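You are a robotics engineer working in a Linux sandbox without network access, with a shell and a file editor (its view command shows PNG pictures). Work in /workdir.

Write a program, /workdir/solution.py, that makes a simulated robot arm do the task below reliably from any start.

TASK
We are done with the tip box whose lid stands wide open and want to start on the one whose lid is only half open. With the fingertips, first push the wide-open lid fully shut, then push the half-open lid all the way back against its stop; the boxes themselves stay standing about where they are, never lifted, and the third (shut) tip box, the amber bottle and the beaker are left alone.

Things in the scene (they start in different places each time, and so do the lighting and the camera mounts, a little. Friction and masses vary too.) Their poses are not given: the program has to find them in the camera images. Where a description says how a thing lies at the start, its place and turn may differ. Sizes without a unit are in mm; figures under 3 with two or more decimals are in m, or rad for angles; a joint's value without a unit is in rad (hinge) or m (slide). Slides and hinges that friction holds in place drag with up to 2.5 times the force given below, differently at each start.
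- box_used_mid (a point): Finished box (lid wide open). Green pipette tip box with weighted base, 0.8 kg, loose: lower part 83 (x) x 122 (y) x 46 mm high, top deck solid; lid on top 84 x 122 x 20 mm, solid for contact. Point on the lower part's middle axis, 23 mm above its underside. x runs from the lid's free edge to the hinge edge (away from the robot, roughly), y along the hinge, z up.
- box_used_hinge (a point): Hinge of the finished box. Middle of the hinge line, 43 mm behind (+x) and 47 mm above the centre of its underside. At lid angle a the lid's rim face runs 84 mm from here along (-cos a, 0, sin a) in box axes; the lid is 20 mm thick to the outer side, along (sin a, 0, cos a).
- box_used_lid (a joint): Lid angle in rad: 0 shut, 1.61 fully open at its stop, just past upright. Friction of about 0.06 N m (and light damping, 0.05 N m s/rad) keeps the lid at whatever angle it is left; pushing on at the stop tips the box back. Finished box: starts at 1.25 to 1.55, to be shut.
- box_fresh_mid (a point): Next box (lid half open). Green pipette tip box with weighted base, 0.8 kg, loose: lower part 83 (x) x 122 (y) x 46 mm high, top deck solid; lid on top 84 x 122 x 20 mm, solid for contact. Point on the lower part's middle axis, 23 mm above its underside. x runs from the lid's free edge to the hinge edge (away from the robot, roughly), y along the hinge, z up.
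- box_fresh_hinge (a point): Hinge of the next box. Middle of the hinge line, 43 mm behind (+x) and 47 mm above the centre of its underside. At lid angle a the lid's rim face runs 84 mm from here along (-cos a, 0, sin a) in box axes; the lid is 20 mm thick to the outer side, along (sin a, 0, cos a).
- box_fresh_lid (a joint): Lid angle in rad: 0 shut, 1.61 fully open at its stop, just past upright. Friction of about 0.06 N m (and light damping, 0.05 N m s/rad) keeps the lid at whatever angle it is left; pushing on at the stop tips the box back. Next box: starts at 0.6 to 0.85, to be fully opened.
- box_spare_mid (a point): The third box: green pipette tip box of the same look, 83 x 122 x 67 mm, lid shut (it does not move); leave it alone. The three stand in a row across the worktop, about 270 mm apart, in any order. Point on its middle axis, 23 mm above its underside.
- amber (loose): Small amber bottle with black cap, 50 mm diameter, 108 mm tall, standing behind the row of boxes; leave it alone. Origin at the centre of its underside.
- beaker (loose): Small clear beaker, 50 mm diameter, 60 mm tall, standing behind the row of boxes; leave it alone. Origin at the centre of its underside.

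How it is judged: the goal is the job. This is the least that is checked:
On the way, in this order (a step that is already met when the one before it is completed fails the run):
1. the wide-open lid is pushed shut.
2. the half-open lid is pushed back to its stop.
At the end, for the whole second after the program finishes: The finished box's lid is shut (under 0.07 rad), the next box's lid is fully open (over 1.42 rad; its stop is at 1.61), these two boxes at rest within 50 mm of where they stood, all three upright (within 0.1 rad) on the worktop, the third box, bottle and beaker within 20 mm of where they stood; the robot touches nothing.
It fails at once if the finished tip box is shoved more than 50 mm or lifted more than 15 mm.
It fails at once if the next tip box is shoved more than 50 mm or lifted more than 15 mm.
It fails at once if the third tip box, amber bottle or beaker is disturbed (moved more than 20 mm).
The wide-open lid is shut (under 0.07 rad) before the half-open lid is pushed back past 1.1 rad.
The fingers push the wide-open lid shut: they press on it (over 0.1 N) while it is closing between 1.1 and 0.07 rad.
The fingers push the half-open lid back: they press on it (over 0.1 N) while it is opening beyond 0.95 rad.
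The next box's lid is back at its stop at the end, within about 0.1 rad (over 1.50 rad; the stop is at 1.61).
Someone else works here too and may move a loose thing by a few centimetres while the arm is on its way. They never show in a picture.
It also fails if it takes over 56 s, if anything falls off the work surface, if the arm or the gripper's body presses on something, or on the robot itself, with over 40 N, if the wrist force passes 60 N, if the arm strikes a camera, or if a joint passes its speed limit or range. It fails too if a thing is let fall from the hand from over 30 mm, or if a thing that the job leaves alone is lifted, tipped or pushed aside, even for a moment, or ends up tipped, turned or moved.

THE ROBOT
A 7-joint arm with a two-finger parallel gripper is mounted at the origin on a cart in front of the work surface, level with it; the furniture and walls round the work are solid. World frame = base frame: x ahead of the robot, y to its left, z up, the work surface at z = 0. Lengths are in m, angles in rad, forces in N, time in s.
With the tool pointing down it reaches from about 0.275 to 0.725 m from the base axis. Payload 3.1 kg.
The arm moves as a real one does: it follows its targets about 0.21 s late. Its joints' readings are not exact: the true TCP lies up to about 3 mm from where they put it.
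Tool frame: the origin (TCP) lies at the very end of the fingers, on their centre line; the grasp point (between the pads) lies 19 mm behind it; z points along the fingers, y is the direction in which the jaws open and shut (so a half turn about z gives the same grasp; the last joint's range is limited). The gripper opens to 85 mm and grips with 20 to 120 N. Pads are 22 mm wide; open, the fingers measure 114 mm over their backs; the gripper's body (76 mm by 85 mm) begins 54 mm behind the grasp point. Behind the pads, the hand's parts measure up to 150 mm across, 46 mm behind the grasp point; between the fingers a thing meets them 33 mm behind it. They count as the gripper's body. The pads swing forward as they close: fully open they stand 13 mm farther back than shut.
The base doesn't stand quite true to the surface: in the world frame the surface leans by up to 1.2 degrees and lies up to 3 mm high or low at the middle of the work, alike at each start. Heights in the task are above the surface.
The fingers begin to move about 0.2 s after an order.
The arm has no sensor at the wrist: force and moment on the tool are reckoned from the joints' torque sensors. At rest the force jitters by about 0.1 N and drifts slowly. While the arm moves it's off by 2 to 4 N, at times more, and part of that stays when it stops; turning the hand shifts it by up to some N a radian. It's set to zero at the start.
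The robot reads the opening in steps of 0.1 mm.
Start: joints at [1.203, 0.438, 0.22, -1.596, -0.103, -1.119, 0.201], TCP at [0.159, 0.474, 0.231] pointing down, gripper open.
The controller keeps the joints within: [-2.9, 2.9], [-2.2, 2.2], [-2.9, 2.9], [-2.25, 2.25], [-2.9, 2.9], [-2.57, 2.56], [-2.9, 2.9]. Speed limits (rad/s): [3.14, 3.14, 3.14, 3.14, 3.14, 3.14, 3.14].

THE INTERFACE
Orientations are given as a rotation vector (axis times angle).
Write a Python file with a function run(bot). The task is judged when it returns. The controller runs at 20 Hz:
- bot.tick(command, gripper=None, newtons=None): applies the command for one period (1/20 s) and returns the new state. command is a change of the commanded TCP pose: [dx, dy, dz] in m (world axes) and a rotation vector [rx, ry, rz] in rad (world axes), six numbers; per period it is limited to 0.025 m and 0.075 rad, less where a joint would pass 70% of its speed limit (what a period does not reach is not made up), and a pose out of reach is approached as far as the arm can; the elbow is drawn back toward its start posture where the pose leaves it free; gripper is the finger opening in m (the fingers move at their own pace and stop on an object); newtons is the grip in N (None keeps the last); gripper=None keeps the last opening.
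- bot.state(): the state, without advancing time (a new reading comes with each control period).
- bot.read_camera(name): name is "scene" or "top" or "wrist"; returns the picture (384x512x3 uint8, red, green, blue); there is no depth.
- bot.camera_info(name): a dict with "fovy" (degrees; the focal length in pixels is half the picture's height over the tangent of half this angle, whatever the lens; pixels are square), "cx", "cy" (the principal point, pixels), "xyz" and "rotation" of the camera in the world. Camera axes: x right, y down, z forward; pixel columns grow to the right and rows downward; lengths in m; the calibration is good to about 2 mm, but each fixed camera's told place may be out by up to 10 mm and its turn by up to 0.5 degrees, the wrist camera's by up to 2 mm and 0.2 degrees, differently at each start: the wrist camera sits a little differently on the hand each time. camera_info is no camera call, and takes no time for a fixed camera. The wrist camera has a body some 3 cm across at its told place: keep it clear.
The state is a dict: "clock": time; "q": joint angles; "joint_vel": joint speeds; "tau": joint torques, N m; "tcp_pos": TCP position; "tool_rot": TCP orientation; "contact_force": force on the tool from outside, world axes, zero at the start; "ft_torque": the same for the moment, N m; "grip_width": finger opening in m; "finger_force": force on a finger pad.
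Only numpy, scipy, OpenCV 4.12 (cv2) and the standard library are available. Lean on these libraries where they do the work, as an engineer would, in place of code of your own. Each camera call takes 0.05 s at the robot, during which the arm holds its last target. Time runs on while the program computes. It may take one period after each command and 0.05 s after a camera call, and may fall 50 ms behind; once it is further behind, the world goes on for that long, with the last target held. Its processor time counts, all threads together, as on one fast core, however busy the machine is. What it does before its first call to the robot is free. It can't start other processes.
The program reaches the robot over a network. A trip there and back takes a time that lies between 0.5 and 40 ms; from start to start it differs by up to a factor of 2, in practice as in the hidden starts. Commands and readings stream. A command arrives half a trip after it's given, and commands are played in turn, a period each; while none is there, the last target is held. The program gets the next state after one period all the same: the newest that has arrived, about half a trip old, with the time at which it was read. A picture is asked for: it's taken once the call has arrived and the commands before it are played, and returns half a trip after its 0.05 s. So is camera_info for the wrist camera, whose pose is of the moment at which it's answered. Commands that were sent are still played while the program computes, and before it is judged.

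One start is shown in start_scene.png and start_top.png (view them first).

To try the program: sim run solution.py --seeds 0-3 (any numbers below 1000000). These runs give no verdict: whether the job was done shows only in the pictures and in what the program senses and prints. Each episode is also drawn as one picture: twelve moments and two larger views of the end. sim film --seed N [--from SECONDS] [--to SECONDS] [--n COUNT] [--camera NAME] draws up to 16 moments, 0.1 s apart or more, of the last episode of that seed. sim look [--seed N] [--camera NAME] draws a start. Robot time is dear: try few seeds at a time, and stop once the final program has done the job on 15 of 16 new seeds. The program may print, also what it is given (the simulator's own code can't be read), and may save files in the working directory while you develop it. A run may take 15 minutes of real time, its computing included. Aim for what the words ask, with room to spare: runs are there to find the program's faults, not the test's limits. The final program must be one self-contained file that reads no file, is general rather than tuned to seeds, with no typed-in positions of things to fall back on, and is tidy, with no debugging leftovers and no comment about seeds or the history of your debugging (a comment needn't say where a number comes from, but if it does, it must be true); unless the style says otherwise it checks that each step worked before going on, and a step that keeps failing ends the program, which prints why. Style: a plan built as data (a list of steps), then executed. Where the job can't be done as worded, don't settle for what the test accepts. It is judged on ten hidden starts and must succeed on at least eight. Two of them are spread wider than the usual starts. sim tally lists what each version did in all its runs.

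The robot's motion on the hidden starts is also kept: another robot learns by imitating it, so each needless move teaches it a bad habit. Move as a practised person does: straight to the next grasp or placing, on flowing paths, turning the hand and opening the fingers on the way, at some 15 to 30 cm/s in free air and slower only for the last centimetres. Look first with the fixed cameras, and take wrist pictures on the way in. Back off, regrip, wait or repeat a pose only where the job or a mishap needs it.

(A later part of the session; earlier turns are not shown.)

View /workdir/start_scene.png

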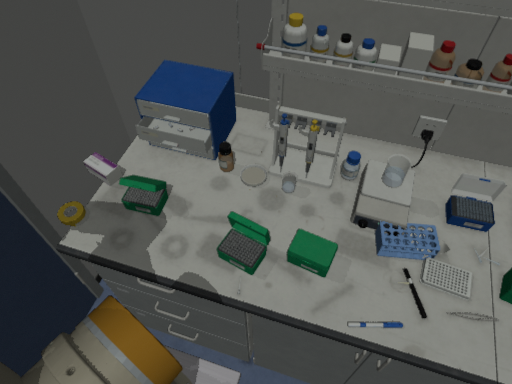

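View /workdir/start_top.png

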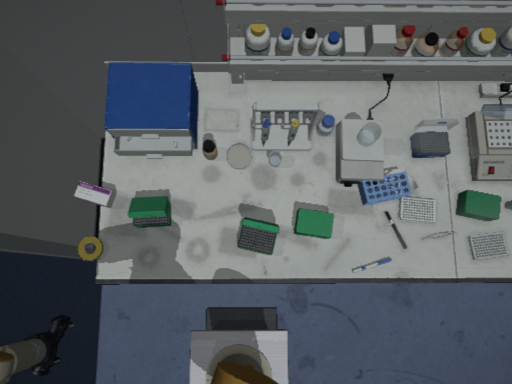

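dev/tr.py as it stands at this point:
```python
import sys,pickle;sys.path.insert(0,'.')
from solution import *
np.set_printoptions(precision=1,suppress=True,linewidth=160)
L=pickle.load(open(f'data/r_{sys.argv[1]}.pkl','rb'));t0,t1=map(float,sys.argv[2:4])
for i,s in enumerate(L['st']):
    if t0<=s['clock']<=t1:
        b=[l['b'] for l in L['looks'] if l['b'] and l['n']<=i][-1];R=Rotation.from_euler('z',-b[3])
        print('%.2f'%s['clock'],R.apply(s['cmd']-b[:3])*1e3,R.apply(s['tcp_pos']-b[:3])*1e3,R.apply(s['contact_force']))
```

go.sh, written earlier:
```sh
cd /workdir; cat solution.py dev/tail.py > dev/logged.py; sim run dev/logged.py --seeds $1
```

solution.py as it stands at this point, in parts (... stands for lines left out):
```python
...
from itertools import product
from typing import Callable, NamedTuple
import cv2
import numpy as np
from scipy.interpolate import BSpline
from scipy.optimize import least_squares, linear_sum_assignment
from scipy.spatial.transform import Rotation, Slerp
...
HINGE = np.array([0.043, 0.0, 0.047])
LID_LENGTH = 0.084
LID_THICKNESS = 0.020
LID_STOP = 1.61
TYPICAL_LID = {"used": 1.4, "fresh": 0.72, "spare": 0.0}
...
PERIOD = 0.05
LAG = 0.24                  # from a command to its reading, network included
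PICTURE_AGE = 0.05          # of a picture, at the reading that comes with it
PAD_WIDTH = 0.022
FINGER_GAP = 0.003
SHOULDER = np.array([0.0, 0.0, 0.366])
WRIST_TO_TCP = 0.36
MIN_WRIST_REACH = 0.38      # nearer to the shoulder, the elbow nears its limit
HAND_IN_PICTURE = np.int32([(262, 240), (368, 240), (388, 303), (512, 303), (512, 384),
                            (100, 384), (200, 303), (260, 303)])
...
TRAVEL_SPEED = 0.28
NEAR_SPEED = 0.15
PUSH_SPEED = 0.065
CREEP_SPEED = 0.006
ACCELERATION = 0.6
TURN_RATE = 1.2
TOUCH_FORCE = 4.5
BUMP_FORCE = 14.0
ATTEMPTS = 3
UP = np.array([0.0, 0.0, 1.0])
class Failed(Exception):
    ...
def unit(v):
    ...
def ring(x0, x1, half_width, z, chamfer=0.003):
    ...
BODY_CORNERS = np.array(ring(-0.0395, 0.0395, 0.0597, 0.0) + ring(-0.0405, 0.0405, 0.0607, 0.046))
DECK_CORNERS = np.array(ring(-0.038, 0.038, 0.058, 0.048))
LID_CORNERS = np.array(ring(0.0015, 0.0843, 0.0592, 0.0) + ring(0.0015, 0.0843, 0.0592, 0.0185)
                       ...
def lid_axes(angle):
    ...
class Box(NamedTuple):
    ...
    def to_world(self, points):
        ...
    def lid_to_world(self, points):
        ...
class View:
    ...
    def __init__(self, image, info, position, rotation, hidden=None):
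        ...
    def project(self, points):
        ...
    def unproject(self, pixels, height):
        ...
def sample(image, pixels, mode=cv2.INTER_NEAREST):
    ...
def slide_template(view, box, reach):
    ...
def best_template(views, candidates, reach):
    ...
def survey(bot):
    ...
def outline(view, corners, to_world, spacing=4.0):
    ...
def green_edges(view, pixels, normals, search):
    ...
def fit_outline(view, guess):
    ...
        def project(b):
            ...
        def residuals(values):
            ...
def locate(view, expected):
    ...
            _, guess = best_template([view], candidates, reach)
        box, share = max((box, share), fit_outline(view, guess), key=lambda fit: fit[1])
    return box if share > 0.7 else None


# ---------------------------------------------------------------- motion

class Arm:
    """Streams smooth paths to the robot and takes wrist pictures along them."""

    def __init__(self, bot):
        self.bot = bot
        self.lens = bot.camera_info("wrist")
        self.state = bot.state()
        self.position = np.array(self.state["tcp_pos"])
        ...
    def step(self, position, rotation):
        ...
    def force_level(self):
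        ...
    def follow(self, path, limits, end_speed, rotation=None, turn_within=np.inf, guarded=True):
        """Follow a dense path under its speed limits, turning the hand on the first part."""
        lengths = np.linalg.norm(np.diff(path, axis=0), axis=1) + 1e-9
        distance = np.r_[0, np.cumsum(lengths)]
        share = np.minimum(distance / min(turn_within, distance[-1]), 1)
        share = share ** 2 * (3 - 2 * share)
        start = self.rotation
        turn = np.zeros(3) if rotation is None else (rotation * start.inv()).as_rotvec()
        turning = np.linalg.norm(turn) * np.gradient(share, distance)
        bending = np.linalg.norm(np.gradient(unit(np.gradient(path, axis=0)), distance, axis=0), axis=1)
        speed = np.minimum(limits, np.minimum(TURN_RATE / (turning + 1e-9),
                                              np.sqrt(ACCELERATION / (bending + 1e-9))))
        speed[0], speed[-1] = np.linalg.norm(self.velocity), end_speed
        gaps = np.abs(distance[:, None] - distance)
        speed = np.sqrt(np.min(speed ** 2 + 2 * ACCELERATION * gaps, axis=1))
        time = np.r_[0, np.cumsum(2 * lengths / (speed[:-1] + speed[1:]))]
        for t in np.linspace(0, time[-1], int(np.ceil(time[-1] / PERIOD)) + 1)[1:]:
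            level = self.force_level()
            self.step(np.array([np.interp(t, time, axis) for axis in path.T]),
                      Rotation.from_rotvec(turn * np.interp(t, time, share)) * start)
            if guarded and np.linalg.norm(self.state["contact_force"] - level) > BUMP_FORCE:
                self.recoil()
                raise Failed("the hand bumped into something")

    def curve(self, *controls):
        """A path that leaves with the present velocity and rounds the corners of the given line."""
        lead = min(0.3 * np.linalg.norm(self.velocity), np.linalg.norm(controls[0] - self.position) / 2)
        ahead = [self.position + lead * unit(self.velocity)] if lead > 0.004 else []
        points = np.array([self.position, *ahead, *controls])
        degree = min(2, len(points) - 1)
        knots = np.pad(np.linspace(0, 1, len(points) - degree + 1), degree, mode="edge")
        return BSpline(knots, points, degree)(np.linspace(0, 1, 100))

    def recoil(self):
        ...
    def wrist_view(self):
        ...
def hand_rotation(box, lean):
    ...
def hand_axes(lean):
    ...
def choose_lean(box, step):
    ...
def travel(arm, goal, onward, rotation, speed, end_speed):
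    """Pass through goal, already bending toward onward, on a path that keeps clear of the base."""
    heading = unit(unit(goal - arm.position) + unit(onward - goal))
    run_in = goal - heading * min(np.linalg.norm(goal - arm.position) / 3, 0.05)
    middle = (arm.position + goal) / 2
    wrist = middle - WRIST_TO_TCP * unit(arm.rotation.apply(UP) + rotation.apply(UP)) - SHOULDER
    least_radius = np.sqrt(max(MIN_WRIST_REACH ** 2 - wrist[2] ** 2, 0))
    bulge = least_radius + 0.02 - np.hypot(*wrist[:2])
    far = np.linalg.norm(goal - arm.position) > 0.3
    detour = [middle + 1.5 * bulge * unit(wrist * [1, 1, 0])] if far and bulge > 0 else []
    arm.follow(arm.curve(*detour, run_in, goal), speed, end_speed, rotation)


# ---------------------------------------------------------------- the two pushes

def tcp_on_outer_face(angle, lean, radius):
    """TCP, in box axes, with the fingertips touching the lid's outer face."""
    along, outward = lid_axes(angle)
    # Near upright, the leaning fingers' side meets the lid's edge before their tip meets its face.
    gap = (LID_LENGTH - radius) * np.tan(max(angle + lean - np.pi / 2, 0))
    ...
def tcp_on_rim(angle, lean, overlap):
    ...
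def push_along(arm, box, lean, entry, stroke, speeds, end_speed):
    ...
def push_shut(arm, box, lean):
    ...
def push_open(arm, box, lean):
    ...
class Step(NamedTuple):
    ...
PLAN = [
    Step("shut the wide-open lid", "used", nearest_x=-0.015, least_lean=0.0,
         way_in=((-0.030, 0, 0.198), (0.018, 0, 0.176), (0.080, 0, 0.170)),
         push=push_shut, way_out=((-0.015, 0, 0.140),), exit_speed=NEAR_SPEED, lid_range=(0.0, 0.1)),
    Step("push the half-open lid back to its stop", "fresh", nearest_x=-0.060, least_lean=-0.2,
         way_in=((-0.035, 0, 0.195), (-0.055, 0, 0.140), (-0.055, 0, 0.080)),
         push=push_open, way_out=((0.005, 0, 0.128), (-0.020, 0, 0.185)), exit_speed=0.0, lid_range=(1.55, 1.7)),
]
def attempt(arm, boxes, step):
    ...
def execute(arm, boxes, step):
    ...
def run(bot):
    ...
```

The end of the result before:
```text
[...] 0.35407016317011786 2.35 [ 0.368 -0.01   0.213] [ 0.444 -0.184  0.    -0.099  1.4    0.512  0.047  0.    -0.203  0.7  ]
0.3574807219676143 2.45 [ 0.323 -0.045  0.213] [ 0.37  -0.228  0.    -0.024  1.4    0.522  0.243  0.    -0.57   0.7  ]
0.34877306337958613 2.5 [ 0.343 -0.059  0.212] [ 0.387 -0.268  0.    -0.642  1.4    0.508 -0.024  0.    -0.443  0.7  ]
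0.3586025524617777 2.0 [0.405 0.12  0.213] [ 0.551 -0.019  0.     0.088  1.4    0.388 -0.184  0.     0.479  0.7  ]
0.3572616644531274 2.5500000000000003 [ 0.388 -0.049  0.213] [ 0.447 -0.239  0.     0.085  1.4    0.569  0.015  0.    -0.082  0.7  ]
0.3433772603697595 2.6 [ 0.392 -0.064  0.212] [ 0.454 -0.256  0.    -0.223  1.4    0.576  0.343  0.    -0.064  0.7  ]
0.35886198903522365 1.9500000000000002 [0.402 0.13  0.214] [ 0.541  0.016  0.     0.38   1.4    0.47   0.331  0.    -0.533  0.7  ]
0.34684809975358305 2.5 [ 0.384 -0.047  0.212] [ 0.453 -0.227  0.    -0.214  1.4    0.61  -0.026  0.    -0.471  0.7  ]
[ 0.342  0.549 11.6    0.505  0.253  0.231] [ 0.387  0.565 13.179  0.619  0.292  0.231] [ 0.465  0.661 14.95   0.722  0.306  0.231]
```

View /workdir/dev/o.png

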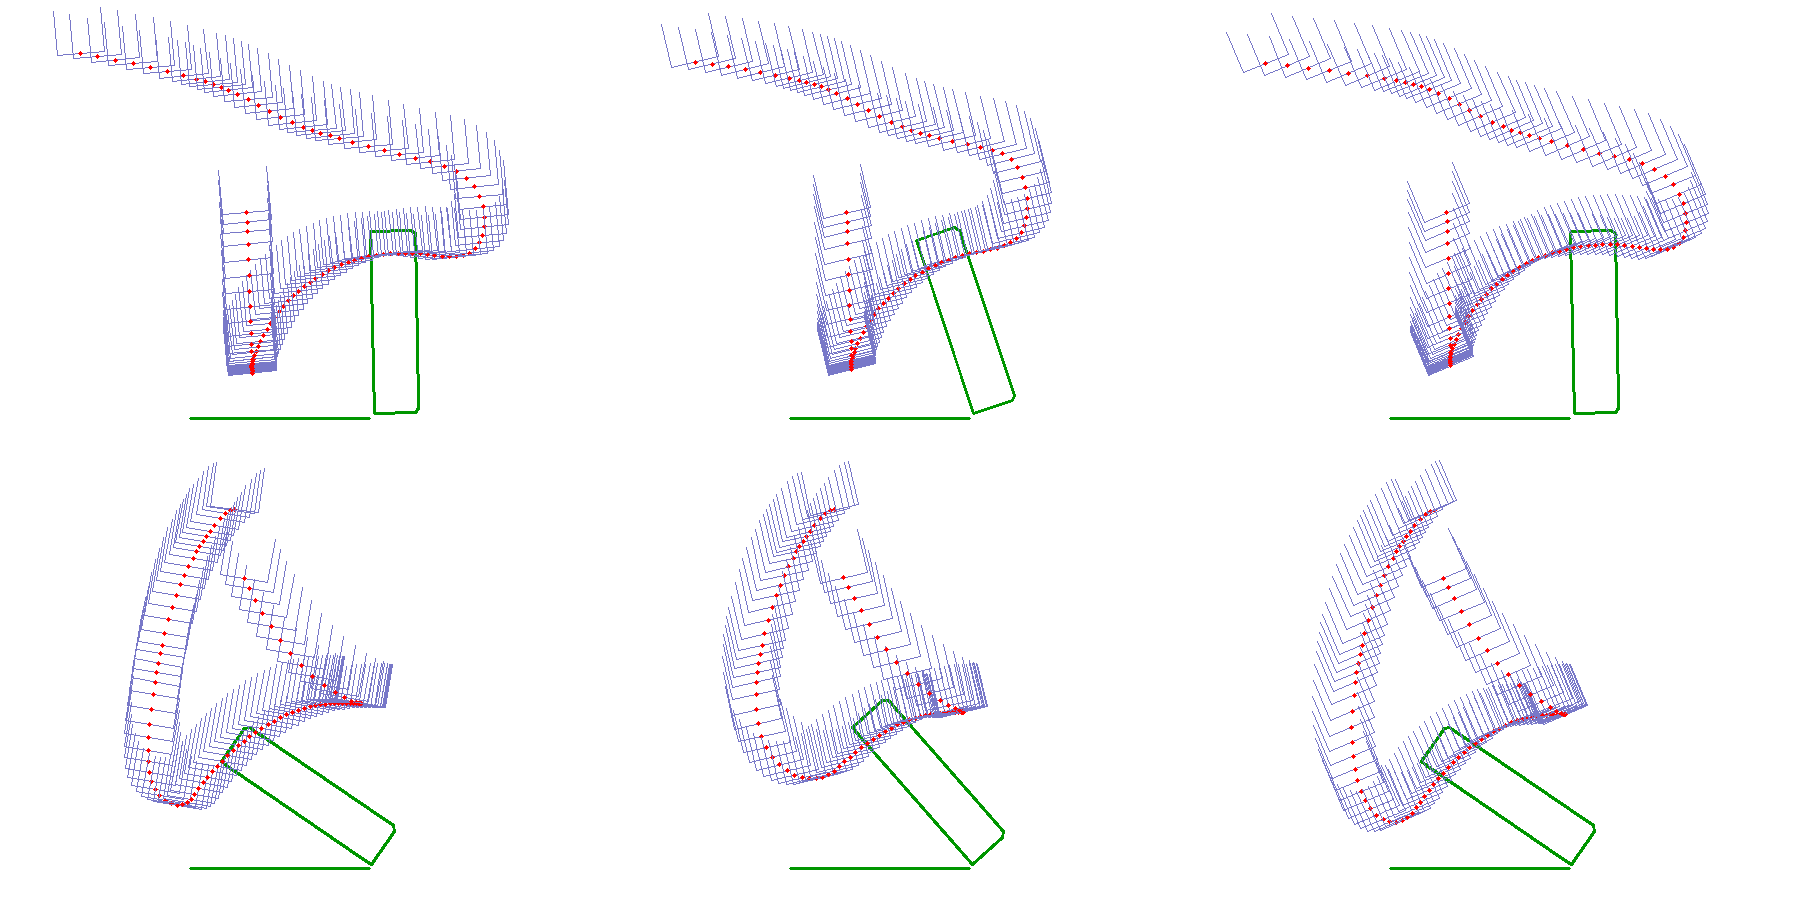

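```bash
cd /workdir; python3 - <<'E'
s=open('solution.py').read()
a=s.index("    middle = (arm.position + goal) / 2\n");b=s.index("# ---------------------------------------------------------------- the two pushes")
s=s[:a]+'''    middle = (arm.position + run_in) / 2
    for bulge in np.arange(0, 0.2, 0.025):
        path = arm.curve(middle + bulge * unit(middle * [1, 1, 0]), run_in, goal)
        share = turn_shares(path_distances(path))[:, None]
        wrist = path - WRIST_TO_TCP * unit((1 - share) * arm.rotation.apply(UP) + share * rotation.apply(UP))
        reach = np.linalg.norm(wrist - SHOULDER, axis=1)
        if reach.min() > min(MIN_WRIST_REACH, reach[0], reach[-1]) - 0.005:
            break
    arm.follow(path, speed, end_speed, rotation)


'''+s[b:]
s=s.replace('''        lengths = np.linalg.norm(np.diff(path, axis=0), axis=1) + 1e-9
        distance = np.r_[0, np.cumsum(lengths)]
        share = np.minimum(distance / min(turn_within, distance[-1]), 1)
        share = share ** 2 * (3 - 2 * share)
''','''        distance = path_distances(path)
        share = turn_shares(distance, turn_within)
''').replace("2 * lengths /","2 * np.diff(distance) /")
s=s.replace('''class Arm:
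''','''def path_distances(path):
    return np.r_[0, np.cumsum(np.linalg.norm(np.diff(path, axis=0), axis=1) + 1e-9)]


def turn_shares(distance, turn_within=np.inf):
    """How much of the hand's turn is made at each distance along a path."""
    share = np.minimum(distance / min(turn_within, distance[-1]), 1)
    return share ** 2 * (3 - 2 * share)


class Arm:
''')
s=s.replace("min(np.linalg.norm(goal - arm.position) / 3, 0.05)","min(np.linalg.norm(goal - arm.position) / 4, 0.05)")
s=s.replace("np.linalg.norm(controls[0] - self.position) / 2)","0.6 * np.linalg.norm(controls[0] - self.position))")
open('solution.py','w').write(s)
E
python3 dev/off.py && sh dev/go.sh 0-2
```

```text
0.34892070769694905 2.75 [ 0.388 -0.103  0.214] [ 0.431 -0.284  0.    -0.288  1.4    0.475  0.284  0.     0.647  0.7  ]
0.354515801893689 2.75 [ 0.404 -0.092  0.213] [ 0.454 -0.256  0.    -0.223  1.4    0.576  0.343  0.    -0.064  0.7  ]
[ 0.349  0.549 11.95   0.505  0.253  0.231] [ 0.387  0.566 13.345  0.619  0.292  0.231] [ 0.461  0.661 15.1    0.722  0.303  0.231]
seed 0: ran (13.97 s, 0.35 s of it while the program computed)
  peaks (forces smoothed over 0.04 s; joint_speed as a share of its limit): {'wrist_N': 16.32, 'joint_speed': 0.59}
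  printed:
    {'used': [0.44, 0.091, 0.384], 'fresh': [0.563, 0.291, -0.384], 'spare': [0.524, -0.276, -0.192]}
     t=2.42 look [0.4426 0.0882 0.0034 0.4636 1.2954] d mm [   3.   -2.    3.   80. -105.]
     t=3.08 look [ 0.4438  0.0864 -0.0006  0.4789  1.2747] d mm [  1.  -2.  -4.  15. -21.]
     t=6.17 recoil, tip height over model shut lid mm 0.7
     t=6.82 look [0.4442 0.0865 0.0002 0.4788 0.0085] d mm [ 0.  0.  1. -0.  8.]
    shut the wide-open lid: done, lid seen at 0.01 rad
     t=8.27 look [ 0.5564  0.2894 -0.0004 -0.4464  0.8224] d mm [ -7.  -2.  -0. -62. 102.]
     t=8.97 look [ 0.5563  0.2886  0.0003 -0.4447  0.8227] d mm [-0. -1.  1.  2.  0.]
     t=12.31 look [ 0.5573  0.2879  0.0009 -0.4534  1.5788] d mm [  1.  -1.   1.  -9. -31.]
    push the half-open lid back to its stop: done, lid seen at 1.58 rad
     min q4 -2.05 max|q7| 1.55
     log 439_90
seed 1: ran (14.97 s, 0.24 s of it while the program computed)
  peaks (forces smoothed over 0.04 s; joint_speed as a share of its limit): {'wrist_N': 18.53, 'joint_speed': 0.27}
  printed:
    {'used': [0.512, 0.104, 0.0], 'fresh': [0.418, -0.183, 0.0], 'spare': [0.5, 0.331, -0.192]}
     t=2.42 look [0.5136 0.0958 0.0009 0.0394 1.4736] d mm [ 1. -9.  1. 39. 74.]
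     t=3.00 look [0.5132 0.0961 0.0009 0.0444 1.4773] d mm [-0.  0. -0.  5.  4.]
     t=6.88 recoil, tip height over model shut lid mm -1.3
     t=7.53 look [0.5118 0.096  0.0007 0.0407 0.0006] d mm [-1. -0. -0. -4.  1.]
    shut the wide-open lid: done, lid seen at 0.00 rad
     t=9.07 look [ 0.4201 -0.1943 -0.0018  0.0837  0.6842] d mm [  2. -11.  -2.  84. -36.]
     t=9.70 look [ 0.4213 -0.1934 -0.0026  0.0815  0.6942] d mm [ 1.  1. -1. -2. 10.]
     t=13.43 look [ 0.4212 -0.193  -0.0011  0.0804  1.6112] d mm [-0.  0.  2. -1.  1.]
    push the half-open lid back to its stop: done, lid seen at 1.61 rad
     min q4 -2.03 max|q7| 0.59
     log 512_104
seed 2: ran (14.27 s, 0.32 s of it while the program computed)
  peaks (forces smoothed over 0.04 s; joint_speed as a share of its limit): {'wrist_N': 13.61, 'joint_speed': 0.3}
  printed:
    {'used': [0.497, 0.283, 0.576], 'fresh': [0.587, -0.129, -0.768], 'spare': [0.507, -0.283, 0.192]}
     t=2.03 look [0.4975 0.2721 0.0006 0.6081 1.3407] d mm [  0. -11.   1.  32. -59.]
     t=2.62 look [ 0.497   0.2715 -0.0003  0.5987  1.3495] d mm [-1. -1. -1. -9.  9.]
     t=5.85 recoil, tip height over model shut lid mm 1.0
     t=6.45 look [0.4965 0.2711 0.0003 0.5995 0.0029] d mm [-0. -0.  1.  1.  3.]
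    shut the wide-open lid: done, lid seen at 0.00 rad
     t=8.28 look [ 0.5872 -0.1373 -0.0049 -0.6665  0.6316] d mm [ -0.  -8.  -5. 101. -88.]
     t=8.97 look [ 0.588  -0.1376 -0.0043 -0.6671  0.6252] d mm [ 1. -0.  1. -1. -6.]
     t=12.65 look [ 0.5884 -0.1379 -0.0021 -0.6661  1.5847] d mm [  0.  -0.   2.   1. -25.]
    push the half-open lid back to its stop: done, lid seen at 1.58 rad
     min q4 -1.98 max|q7| 0.83
     log 497_283
seed 0 drawn, picture: /workdir/pics/film_7_0.png
seed 1 drawn, picture: /workdir/pics/film_7_1.png
seed 2 drawn, picture: /workdir/pics/film_7_2.png
3 run
```

View /workdir/pics/film_7_2.png

```bash
cd /workdir; python3 dev/tr.py 497_283 9 13; echo; python3 dev/tr.py 439_90 10.3 12; echo;python3 dev/tr.py 512_104 11.5 13; python3 - <<'E'
import pickle,numpy as np
np.set_printoptions(precision=2,suppress=True,linewidth=160)
L=pickle.load(open('data/r_439_90.pkl','rb'))
for s in L['st']:
    if s['clock']<3.2 or 6.6<s['clock']<8.4: print(round(s['clock'],2),s['cmd']*1e3,s['joint_vel'])
E
```

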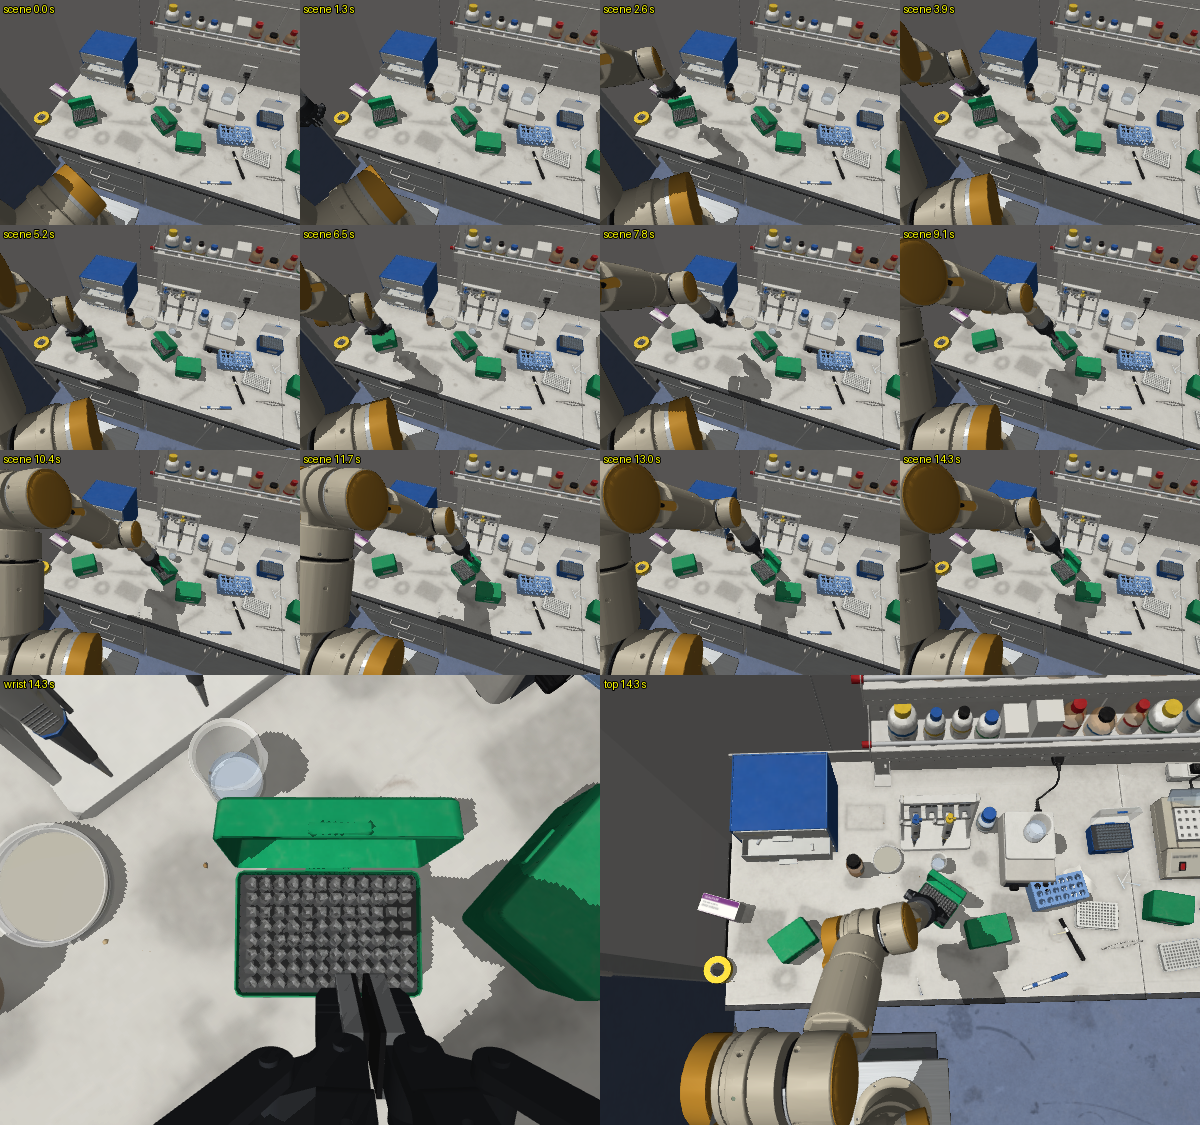

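```text
9.10 [-56.7  -1.  132.2] [-51.9   1.2 152.7] [-1.2 -1.1  0.8]
9.15 [-57.4  -1.5 124.9] [-53.6   0.  147. ] [-0.6 -2.9 -1.5]
9.20 [-57.9  -2.  117.6] [-54.3  -0.4 143.1] [-1.9 -2.9 -0.7]
9.25 [-58.1  -2.4 110.3] [-54.2  -0.2 139.5] [-0.4 -1.3 -0.3]
9.30 [-57.9  -2.7 103.5] [-54.5  -0.2 134.6] [-1.6 -2.5  0.6]
9.35 [-57.4  -2.8  97.2] [-55.1  -0.5 128.6] [-1.3 -1.2  1.8]
9.40 [-56.5  -2.7  91.5] [-55.6  -0.9 121.9] [-1.3 -2.4 -0.5]
9.45 [-55.2  -2.5  86.4] [-56.   -1.4 115. ] [-0.9 -3.2  1.1]
9.50 [-53.5  -2.2  81.7] [-56.   -1.7 108.4] [-1.1 -2.4 -0.2]
9.55 [-51.4  -1.7  77.7] [-55.8  -1.9 102.1] [-2.  -2.1  0.5]
9.60 [-49.   -1.3  74.2] [-55.1  -2.   96.2] [-1.5 -1.7 -0.4]
9.65 [-46.2  -0.9  71.4] [-54.3  -2.   90.6] [-0.2 -1.5  1. ]
9.70 [-43.1  -0.5  69.6] [-53.6  -2.6  85.2] [-1.6 -1.8  0.2]
9.75 [-39.9  -0.3  68.8] [-53.2  -3.9  80. ] [-2.  -2.1  0.7]
9.80 [-36.8  -0.1  69.1] [-52.2  -4.9  75.5] [-2.7 -3.3 -1. ]
9.85 [-33.7  -0.   70.1] [-49.7  -4.6  72.4] [-1.4 -2.5 -1.4]
9.90 [-31.1  -0.   71.5] [-46.6  -3.6  70.4] [-1.  -2.7 -2.4]
9.95 [-29.5   0.   73.5] [-43.2  -2.6  69.3] [-2.2 -1.6 -0.7]
10.00 [-27.9  -0.   76.2] [-39.1  -1.2  69.5] [-1.9 -2.6 -0.2]
10.05 [-26.2   0.   78.9] [-35.3  -0.1  70.4] [-0.8 -1.  -0.5]
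10.10 [-24.4   0.   81.5] [-32.9  -0.4  71.1] [-0.2 -1.8 -1.2]
10.15 [-22.5   0.   84.1] [-31.5  -1.2  71.2] [-1.1 -2.9 -1.5]
10.20 [-20.5   0.   86.6] [-30.4  -1.8  71.5] [-1.4 -2.  -1.4]
10.25 [-18.4   0.   89. ] [-28.8  -1.8  73.4] [-1.5 -3.3 -1.8]
10.30 [-16.2  -0.   91.4] [-26.7  -1.3  76.3] [-0.8 -1.6 -0.9]
10.35 [-14.    0.   93.7] [-24.6  -1.   79.4] [-2.5 -2.3 -2.3]
10.40 [-11.7  -0.   95.9] [-22.6  -0.8  82.4] [-2.6 -3.1 -1.3]
10.45 [-9.3  0.  98. ] [-20.4  -0.5  85.4] [-2.2 -2.6 -2.1]
10.50 [ -6.8  -0.  100. ] [-18.   -0.2  88.3] [-2.9 -3.5 -2.3]
10.55 [ -4.3  -0.  101.9] [-15.6   0.1  91. ] [-1.9 -3.2 -1.3]
10.60 [ -1.7   0.  103.8] [-13.2   0.3  93.6] [-1.9 -3.2 -1.8]
10.65 [  1.    0.  105.5] [-10.8   0.5  96. ] [-1.9 -1.  -1.3]
10.70 [  3.7  -0.  107.2] [-8.3  0.6 98.2] [-1.4 -1.  -1.7]
10.75 [  6.5  -0.  108.7] [ -5.8   0.6 100.3] [-1.1 -2.9 -2.1]
10.80 [  9.3  -0.  110.2] [ -3.2   0.7 102.3] [-1.8 -2.2 -0.8]
10.85 [ 12.    0.  111.5] [ -0.6   0.7 104.2] [-2.1 -3.4 -2. ]
10.90 [ 14.6  -0.  112.5] [  2.1   0.6 106. ] [-0.7 -1.9 -1.6]
10.95 [ 17.1   0.  113.2] [  4.8   0.6 107.6] [-1.2 -1.9 -2.7]
11.00 [ 19.5   0.  113.7] [  7.4   0.5 109.1] [-1.3 -2.6 -2. ]
11.05 [ 21.8   0.  114.2] [ 10.1   0.5 110.4] [-2.5 -1.  -2.1]
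11.10 [ 24.    0.  114.6] [ 12.6   0.4 111.5] [-2.1 -1.2 -1.3]
11.15 [ 26.1  -0.  115. ] [ 15.1   0.4 112.4] [-3.2 -0.5 -2.3]
11.20 [ 28.    0.  115.2] [ 17.5   0.3 113.2] [-2.9 -1.6 -1.5]
11.25 [ 29.9  -0.  115.4] [ 19.9   0.3 113.8] [-3.5 -1.9 -1. ]
11.30 [ 31.6   0.  115.6] [ 22.1   0.3 114.3] [-2.2 -0.8 -0.6]
11.35 [ 33.3   0.  115.7] [ 24.2   0.2 114.8] [-2.4 -1.8 -1.8]
11.40 [ 34.9   0.  115.8] [ 26.3   0.1 115.3] [-3.3 -1.8 -1.2]
11.45 [ 36.4  -0.  115.8] [ 28.3   0.  115.8] [-3.1 -3.1 -1.6]
11.50 [ 37.6   0.  115.8] [ 30.2  -0.  116.2] [-1.5 -2.7 -1.5]
11.55 [ 38.3   0.  115.8] [ 32.   -0.  116.7] [-3.  -2.7 -1.6]
11.60 [ 38.3   0.  115.8] [ 33.7   0.  117.1] [-3.4 -1.7 -2. ]
11.65 [ 38.3   0.  115.8] [ 35.4   0.1 117.5] [-2.  -2.5 -1.5]
11.70 [ 38.3   0.  115.8] [ 36.7   0.2 117.8] [-1.3 -3.2 -0.9]
11.75 [ 38.3   0.  115.8] [ 37.7   0.2 117.9] [-1.2 -1.7 -0.4]
11.80 [ 37.6  -0.  116.1] [ 38.2   0.2 117.9] [-1.2 -1.5  0.7]
11.85 [ 35.7   0.  116.9] [ 38.5   0.3 117.8] [-1.1 -1.6  0.9]
11.90 [ 32.5   0.  118.3] [ 38.7   0.3 117.7] [-1.2 -2.   1.3]
11.95 [ 28.2   0.  120.7] [ 38.8   0.4 117.7] [-1.1 -2.3  1.1]
12.00 [ 23.    0.  124.1] [ 38.8   0.6 117.7] [-0.6 -1.6  1. ]
12.05 [ 17.4   0.  128.6] [ 37.8  -0.3 117.1] [ 1.1 -0.8  0.1]
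12.10 [ 12.1   0.  133.6] [ 33.8  -2.4 115.6] [-1.3 -2.7 -1.8]
12.15 [  7.3   0.  139. ] [ 28.8  -2.8 116. ] [-1.4 -1.3 -1.6]
12.20 [  2.7   0.  144.7] [ 24.3  -2.3 119.3] [-0.3 -2.6 -1.9]
12.25 [ -1.5   0.  150.6] [ 20.1  -1.8 124.2] [-1.  -2.4 -1.4]
12.30 [ -5.4   0.  156.6] [ 16.3  -0.5 130.1] [-0.8 -1.4 -0.6]
12.35 [ -9.    0.  162.9] [ 12.3   1.1 136.2] [-0.2 -1.  -0.3]
12.40 [-12.5  -0.  169.2] [  7.4   1.3 141.8] [-0.9 -1.9 -0.7]
12.45 [-15.3   0.  174.8] [  2.6   1.2 147.3] [-1.7 -1.4 -0.1]
12.50 [-17.4   0.  179.3] [ -1.7   1.2 153. ] [ 0.7 -1.5 -1.2]
12.55 [-18.9  -0.  182.4] [ -5.6   1.1 159. ] [-1.3 -2.3 -0.7]
12.60 [-19.6  -0.  184.1] [ -8.9   1.1 165. ] [-1.1 -2.8 -1.3]
12.65 [-20.   0. 185.] [-11.8   1.  170.4] [-1.  -2.5  0.3]

10.31 [  0.2   0.  105. ] [-12.4   0.2  92.7] [ 4.8 -5.5  0.2]
10.36 [  2.9   0.  106.7] [-10.    0.5  95.4] [ 4.6 -6.1  0.7]
10.41 [  5.7  -0.  108.3] [-7.3  0.8 98.1] [ 4.4 -4.4 -0.6]
10.46 [  8.6  -0.  109.8] [ -4.5   0.9 100.6] [ 4.5 -3.7 -1.7]
10.51 [ 11.3   0.  111.1] [ -1.8   1.  102.9] [ 3.6 -4.4 -0.4]
10.56 [ 13.9  -0.  112.3] [  1.   1. 105.] [ 4.3 -4.4 -0.4]
10.61 [ 16.5  -0.  113. ] [  3.9   1.  107. ] [ 5.3 -4.2 -0.2]
10.66 [ 19.    0.  113.6] [  6.7   1.  108.7] [ 5.9 -4.8 -0.7]
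10.71 [ 21.3  -0.  114.1] [  9.4   0.9 110.3] [ 3.8 -4.5  0.2]
10.76 [ 23.6   0.  114.6] [ 12.    0.8 111.6] [ 2.8 -4.7 -0.2]
10.81 [ 25.7  -0.  114.9] [ 14.7   0.8 112.7] [ 3.8 -4.1  0. ]
10.86 [ 27.7  -0.  115.2] [ 17.2   0.7 113.5] [ 3.2 -3.4  0. ]
10.91 [ 29.6   0.  115.4] [ 19.6   0.6 114.2] [ 4.2 -3.2 -1. ]
10.96 [ 31.3   0.  115.6] [ 21.9   0.5 114.8] [ 4.1 -3.1 -1.5]
11.01 [ 33.    0.  115.7] [ 24.1   0.5 115.2] [ 4.2 -3.5 -1.5]
11.06 [ 34.6  -0.  115.8] [ 26.2   0.4 115.6] [ 4.  -4.   0.1]
11.11 [ 36.1   0.  115.8] [ 28.1   0.3 115.9] [ 3.2 -4.8 -1. ]
11.16 [ 37.6  -0.  115.8] [ 30.    0.3 116.2] [ 2.9 -3.8 -1.3]
11.21 [ 38.3  -0.  115.8] [ 31.8   0.2 116.3] [ 3.4 -3.6 -0.5]
11.26 [ 38.3  -0.  115.8] [ 33.5   0.1 116.4] [ 2.7 -4.6 -0.2]
11.31 [ 38.3  -0.  115.8] [ 35.1   0.  116.5] [ 3.  -3.8 -0.3]
11.36 [ 38.3  -0.  115.8] [ 36.5  -0.  116.5] [ 2.5 -3.7 -0.3]
11.41 [ 38.3  -0.  115.8] [ 37.5  -0.2 116.5] [ 3.3 -3.4  0.2]
11.46 [ 37.6   0.  116.1] [ 38.1  -0.2 116.5] [ 4.  -3.4  0.1]
11.51 [ 35.7  -0.  116.9] [ 38.4  -0.1 116.5] [ 3.3 -3.8 -0.2]
11.56 [ 32.5  -0.  118.3] [ 38.6  -0.1 116.6] [ 3.5 -4.1 -0.1]
11.61 [ 28.2   0.  120.7] [ 38.7   0.1 116.8] [ 3.3 -4.9  0.2]
11.66 [ 23.   -0.  124.1] [ 38.7   0.7 117.6] [ 4.5 -5.   0.7]
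11.71 [ 17.4  -0.  128.6] [ 38.6   1.3 119. ] [ 7.  -3.   1.2]
11.76 [ 12.1   0.  133.6] [ 38.1  -0.4 120.3] [ 7.  -5.6  2.4]
11.81 [  7.3  -0.  139. ] [ 35.1  -2.1 121.6] [ 7.9 -5.1  0.5]
11.86 [  2.7   0.  144.7] [ 29.7  -2.  123.6] [ 6.7 -4.5  0.3]
11.91 [ -1.5  -0.  150.6] [ 23.8  -1.1 127. ] [ 6.9 -3.6  0.8]
11.96 [ -5.4  -0.  156.6] [ 18.3  -0.3 131.5] [ 6.7 -4.1  0.1]

11.53 [ 11.   -0.  115.7] [ -1.2   0.  109.8] [-4.2  0.4 -1.3]
11.57 [ 13.6   0.  116.3] [  1.5  -0.  111.3] [-4.4  0.7 -2.2]
11.62 [ 16.1   0.  116.9] [  4.2  -0.1 112.8] [-4.9  0.1 -2. ]
11.68 [ 18.4  -0.  117.3] [  7.   -0.2 114.3] [-5.   0.3 -2.3]
11.72 [ 20.7   0.  117.7] [  9.8  -0.3 115.7] [-4.4  0.9 -1.9]
11.78 [ 22.9   0.  118. ] [ 12.5  -0.4 117.1] [-5.8  0.7 -2.4]
11.82 [ 24.9   0.  118.2] [ 15.3  -0.5 118.5] [-5.7  0.1 -0.8]
11.88 [ 26.9  -0.  118.3] [ 17.9  -0.7 119.6] [-4.4  0.2 -1.5]
11.93 [ 28.8   0.  118.4] [ 20.2  -0.7 120. ] [-4.4  0.3  0.3]
11.97 [ 30.5   0.  118.5] [ 22.1  -0.7 119.9] [-4.9  0.3  1.1]
12.03 [ 32.2   0.  118.5] [ 23.9  -0.6 119.5] [-4.6 -0.3  0.7]
12.07 [ 33.8   0.  118.5] [ 25.6  -0.3 119.1] [-4.6 -0.1  1.2]
12.12 [ 35.3   0.  118.5] [ 27.2  -0.1 118.7] [-4.7  0.3  0.5]
12.18 [ 36.6  -0.  118.4] [ 28.8   0.  118.3] [-4.5  0.6 -0.4]
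12.22 [ 37.4   0.  118.4] [ 30.4   0.2 118.1] [-5.8  1.5  1.2]
12.28 [ 37.4   0.  118.4] [ 31.9   0.3 117.9] [-5.5  0.5  1.2]
12.32 [ 37.4   0.  118.4] [ 33.4   0.4 117.7] [-5.1 -0.5  1.1]
12.38 [ 37.4   0.  118.4] [ 34.7   0.6 117.6] [-5.7 -0.3  0.3]
12.43 [ 37.4   0.  118.4] [ 35.6   0.8 117.5] [-5.3 -0.1  1.2]
12.47 [ 37.4   0.  118.4] [ 36.2   1.1 117.5] [-5.   0.2  1.2]
12.53 [ 37.4   0.  118.4] [ 36.6   1.5 117.5] [-5.2  0.4  1.5]
12.57 [ 36.7  -0.  118.6] [ 36.9   1.8 117.5] [-5.4  0.8  1.6]
12.62 [ 34.8   0.  119.2] [ 37.2   2.2 117.4] [-5.   1.2  1.2]
12.68 [ 31.7   0.  120.5] [ 37.4   2.2 117.4] [-5.4  1.7  2.3]
12.72 [ 27.4   0.  122.6] [ 37.3   1.9 117.3] [-5.4  2.   1.4]
12.78 [ 22.2   0.  125.7] [ 37.2   1.3 117.3] [-4.7  1.7  0.4]
12.82 [ 16.6   0.  130. ] [ 35.9   0.6 117.5] [-2.1  0.7 -0.1]
12.88 [ 11.4   0.  134.9] [ 32.4   0.2 118.5] [-3.5  0.7 -0.8]
12.93 [  6.6   0.  140.1] [ 28.3  -0.1 120.7] [-3.3  0.8 -1. ]
12.97 [  2.2  -0.  145.6] [ 24.2  -0.1 124. ] [-2.4 -0.1 -0.3]
0.47 [158.9  469.15 229.31] [-0. -0. -0. -0.  0. -0.  0.]
0.53 [160.13 466.95 229.22] [-0.  0.  0. -0. -0.  0. -0.]
0.57 [161.35 464.75 229.13] [ 0. -0.  0. -0.  0.  0. -0.]
0.62 [163.55 460.8  228.96] [-0.   -0.02 -0.   -0.   -0.   -0.   -0.05]
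0.68 [166.65 455.26 228.73] [ 0.   -0.04 -0.01 -0.02 -0.    0.01 -0.05]
0.72 [170.54 448.27 228.43] [-0.02 -0.06 -0.04 -0.08  0.    0.06 -0.08]
0.78 [175.2  439.93 228.08] [-0.06 -0.08 -0.08 -0.14  0.04  0.08 -0.11]
0.82 [180.55 430.32 227.68] [-0.09 -0.1  -0.1  -0.19  0.07  0.1  -0.14]
0.88 [186.58 419.51 227.22] [-0.11 -0.14 -0.13 -0.25  0.08  0.14 -0.17]
0.93 [193.22 407.6  226.72] [-0.13 -0.17 -0.16 -0.3   0.09  0.17 -0.19]
0.97 [199.96 395.52 226.22] [-0.15 -0.2  -0.2  -0.35  0.1   0.19 -0.2 ]
1.02 [206.69 383.44 225.71] [-0.16 -0.23 -0.23 -0.4   0.11  0.22 -0.2 ]
1.07 [213.43 371.36 225.2 ] [-0.18 -0.25 -0.26 -0.43  0.11  0.25 -0.19]
1.12 [220.17 359.28 224.69] [-0.19 -0.26 -0.29 -0.46  0.12  0.27 -0.16]
1.18 [226.9  347.2  224.19] [-0.2  -0.27 -0.32 -0.47  0.11  0.29 -0.13]
1.23 [233.64 335.12 223.68] [-0.2  -0.26 -0.33 -0.46  0.11  0.29 -0.1 ]
1.27 [240.38 323.04 223.17] [-0.21 -0.26 -0.34 -0.45  0.11  0.3  -0.07]
1.32 [247.11 310.96 222.66] [-0.21 -0.25 -0.35 -0.44  0.1   0.3  -0.04]
1.38 [253.85 298.88 222.16] [-0.22 -0.24 -0.36 -0.43  0.09  0.3  -0.01]
1.43 [260.58 286.8  221.65] [-0.23 -0.23 -0.36 -0.41  0.09  0.3   0.  ]
1.48 [267.32 274.72 221.14] [-0.24 -0.22 -0.37 -0.39  0.08  0.3   0.  ]
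1.52 [274.06 262.64 220.63] [-0.25 -0.2  -0.37 -0.37  0.07  0.3   0.01]
1.57 [280.79 250.56 220.13] [-0.26 -0.19 -0.37 -0.35  0.07  0.29  0.05]
1.62 [287.53 238.48 219.62] [-0.28 -0.17 -0.37 -0.33  0.07  0.29  0.05]
1.68 [294.26 226.4  219.11] [-0.3  -0.16 -0.36 -0.3   0.07  0.28  0.05]
1.73 [301.   214.32 218.6 ] [-0.32 -0.14 -0.36 -0.28  0.07  0.27  0.04]
1.77 [307.74 202.24 218.1 ] [-0.34 -0.12 -0.35 -0.25  0.07  0.27  0.02]
1.82 [314.47 190.16 217.59] [-0.36 -0.1  -0.34 -0.22  0.07  0.26  0.  ]
1.88 [321.31 178.14 217.03] [-0.39 -0.08 -0.34 -0.2   0.08  0.25  0.  ]
1.93 [328.4  166.27 216.33] [-0.42 -0.06 -0.32 -0.16  0.09  0.23 -0.08]
1.98 [335.77 154.59 215.48] [-0.45 -0.03 -0.31 -0.13  0.1   0.22 -0.12]
2.02 [343.47 143.13 214.46] [-0.49 -0.01 -0.29 -0.1   0.12  0.21 -0.18]
2.08 [351.54 131.96 213.22] [-0.53  0.01 -0.27 -0.06  0.14  0.19 -0.23]
2.12 [360.05 121.15 211.73] [-0.57 -0.01 -0.24 -0.02  0.15  0.18 -0.29]
2.17 [369.08 110.81 209.93] [-0.61  0.03 -0.21  0.01  0.16  0.17 -0.36]
2.23 [378.63 101.2  207.78] [-0.66  0.11 -0.17 -0.01  0.19  0.14 -0.42]
2.27 [387.99  93.18 205.4 ] [-0.71  0.17 -0.12  0.07  0.2   0.12 -0.48]
2.33 [396.79  86.96 202.92] [-0.75  0.21 -0.07  0.16  0.21  0.12 -0.52]
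2.38 [404.88  82.41 200.41] [-0.78  0.26 -0.01  0.22  0.2   0.1  -0.55]
2.42 [412.04  79.36 198.  ] [-0.77  0.29  0.01  0.25  0.19  0.08 -0.54]
2.62 [417.28  77.64 196.16] [-0.38  0.19  0.1   0.16  0.06  0.02 -0.24]
2.67 [421.39  77.35 194.57] [-0.24  0.12  0.06  0.1   0.04  0.01 -0.17]
2.73 [424.26  78.33 193.28] [-0.19  0.1   0.08  0.1   0.04  0.01 -0.16]
2.77 [426.28  80.47 192.15] [-0.21  0.14  0.12  0.13  0.02  0.02 -0.16]
2.83 [429.04  83.42 190.62] [-0.22  0.17  0.15  0.15  0.01  0.03 -0.15]
2.88 [433.48  86.29 188.42] [-0.2   0.17  0.16  0.14 -0.    0.03 -0.12]
2.92 [439.45  88.67 185.7 ] [-0.17  0.16  0.17  0.12 -0.    0.03 -0.09]
2.98 [445.82  91.01 183.22] [-0.15  0.15  0.18  0.11  0.    0.03 -0.1 ]
3.02 [452.25  93.57 181.14] [-0.16  0.17  0.21  0.13 -0.    0.03 -0.13]
3.08 [458.7   96.29 179.37] [-0.19  0.2   0.23  0.18 -0.06  0.02 -0.15]
6.62 [431.18  79.57 111.23] [ 0.01 -0.23  0.    0.04  0.   -0.28  0.04]
6.67 [431.01  79.56 118.27] [ 0.01 -0.28 -0.01  0.09 -0.01 -0.32  0.04]
6.72 [430.84  79.55 125.3 ] [ 0.02 -0.3  -0.03  0.1  -0.04 -0.34  0.04]
6.77 [430.68  79.54 132.34] [ 0.02 -0.3  -0.03  0.09 -0.03 -0.36  0.04]
6.82 [430.51  79.52 139.37] [ 0.02 -0.3  -0.03  0.09 -0.03 -0.39  0.04]
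6.97 [430.55  79.91 146.84] [ 0.02 -0.27 -0.02  0.1  -0.03 -0.33  0.04]
7.02 [431.14  81.35 154.55] [ 0.01 -0.19 -0.02  0.08 -0.03 -0.24  0.04]
7.07 [432.27  83.75 161.12] [ 0.02 -0.14 -0.02  0.07 -0.04 -0.25  0.05]
7.12 [433.94  87.09 166.67] [ 0.05 -0.17 -0.03  0.09 -0.05 -0.31  0.1 ]
7.17 [436.13  91.38 171.36] [ 0.09 -0.2  -0.04  0.13 -0.06 -0.32  0.17]
7.22 [438.94  96.78 175.24] [ 0.13 -0.21 -0.05  0.15 -0.06 -0.3   0.25]
7.27 [442.45 103.47 178.29] [ 0.18 -0.19 -0.07  0.17 -0.09 -0.28  0.35]
7.32 [446.78 111.63 180.42] [ 0.23 -0.15 -0.07  0.18 -0.1  -0.24  0.45]
7.37 [451.87 121.17 181.46] [ 0.3  -0.1  -0.09  0.19 -0.13 -0.19  0.58]
7.42 [457.66 131.98 181.68] [ 0.38 -0.04 -0.12  0.2  -0.16 -0.12  0.74]
7.47 [463.94 143.74 182.4 ] [ 0.47  0.02 -0.15  0.2  -0.19 -0.04  0.93]
7.52 [470.   155.09 183.74] [ 0.6   0.03 -0.23  0.23 -0.24 -0.    1.16]
7.57 [475.77 165.93 185.63] [ 0.73  0.15 -0.3   0.26 -0.29  0.    1.4 ]
7.62 [481.36 176.46 188.02] [ 0.84  0.27 -0.38  0.27 -0.32  0.12  1.6 ]
7.67 [486.84 186.81 190.9 ] [ 0.94  0.33 -0.44  0.33 -0.35  0.15  1.73]
7.72 [492.3  197.14 194.32] [ 0.98  0.38 -0.49  0.37 -0.35  0.09  1.81]
7.77 [497.81 207.6  198.31] [ 1.    0.41 -0.53  0.42 -0.34  0.03  1.85]
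7.82 [503.47 218.36 202.97] [ 0.98  0.44 -0.54  0.48 -0.32  0.    1.86]
7.87 [509.04 229.55 207.3 ] [ 0.95  0.46 -0.53  0.54 -0.3  -0.01  1.84]
7.92 [513.89 240.35 210.09] [ 0.9   0.47 -0.51  0.61 -0.28 -0.21  1.81]
7.97 [518.03 250.74 211.44] [ 0.83  0.49 -0.47  0.68 -0.26 -0.33  1.76]
8.02 [521.54 260.79 211.42] [ 0.75  0.5  -0.41  0.73 -0.24 -0.38  1.67]
8.07 [524.46 270.6  210.11] [ 0.65  0.5  -0.32  0.75 -0.22 -0.41  1.54]
8.12 [526.85 280.27 207.53] [ 0.54  0.49 -0.24  0.73 -0.2  -0.42  1.39]
8.17 [528.68 289.73 203.7 ] [ 0.44  0.47 -0.16  0.69 -0.18 -0.4   1.25]
8.22 [529.83 297.86 199.32] [ 0.35  0.46 -0.09  0.65 -0.17 -0.37  1.11]
8.27 [530.49 304.5  195.  ] [ 0.28  0.44 -0.03  0.6  -0.16 -0.33  0.97]
```

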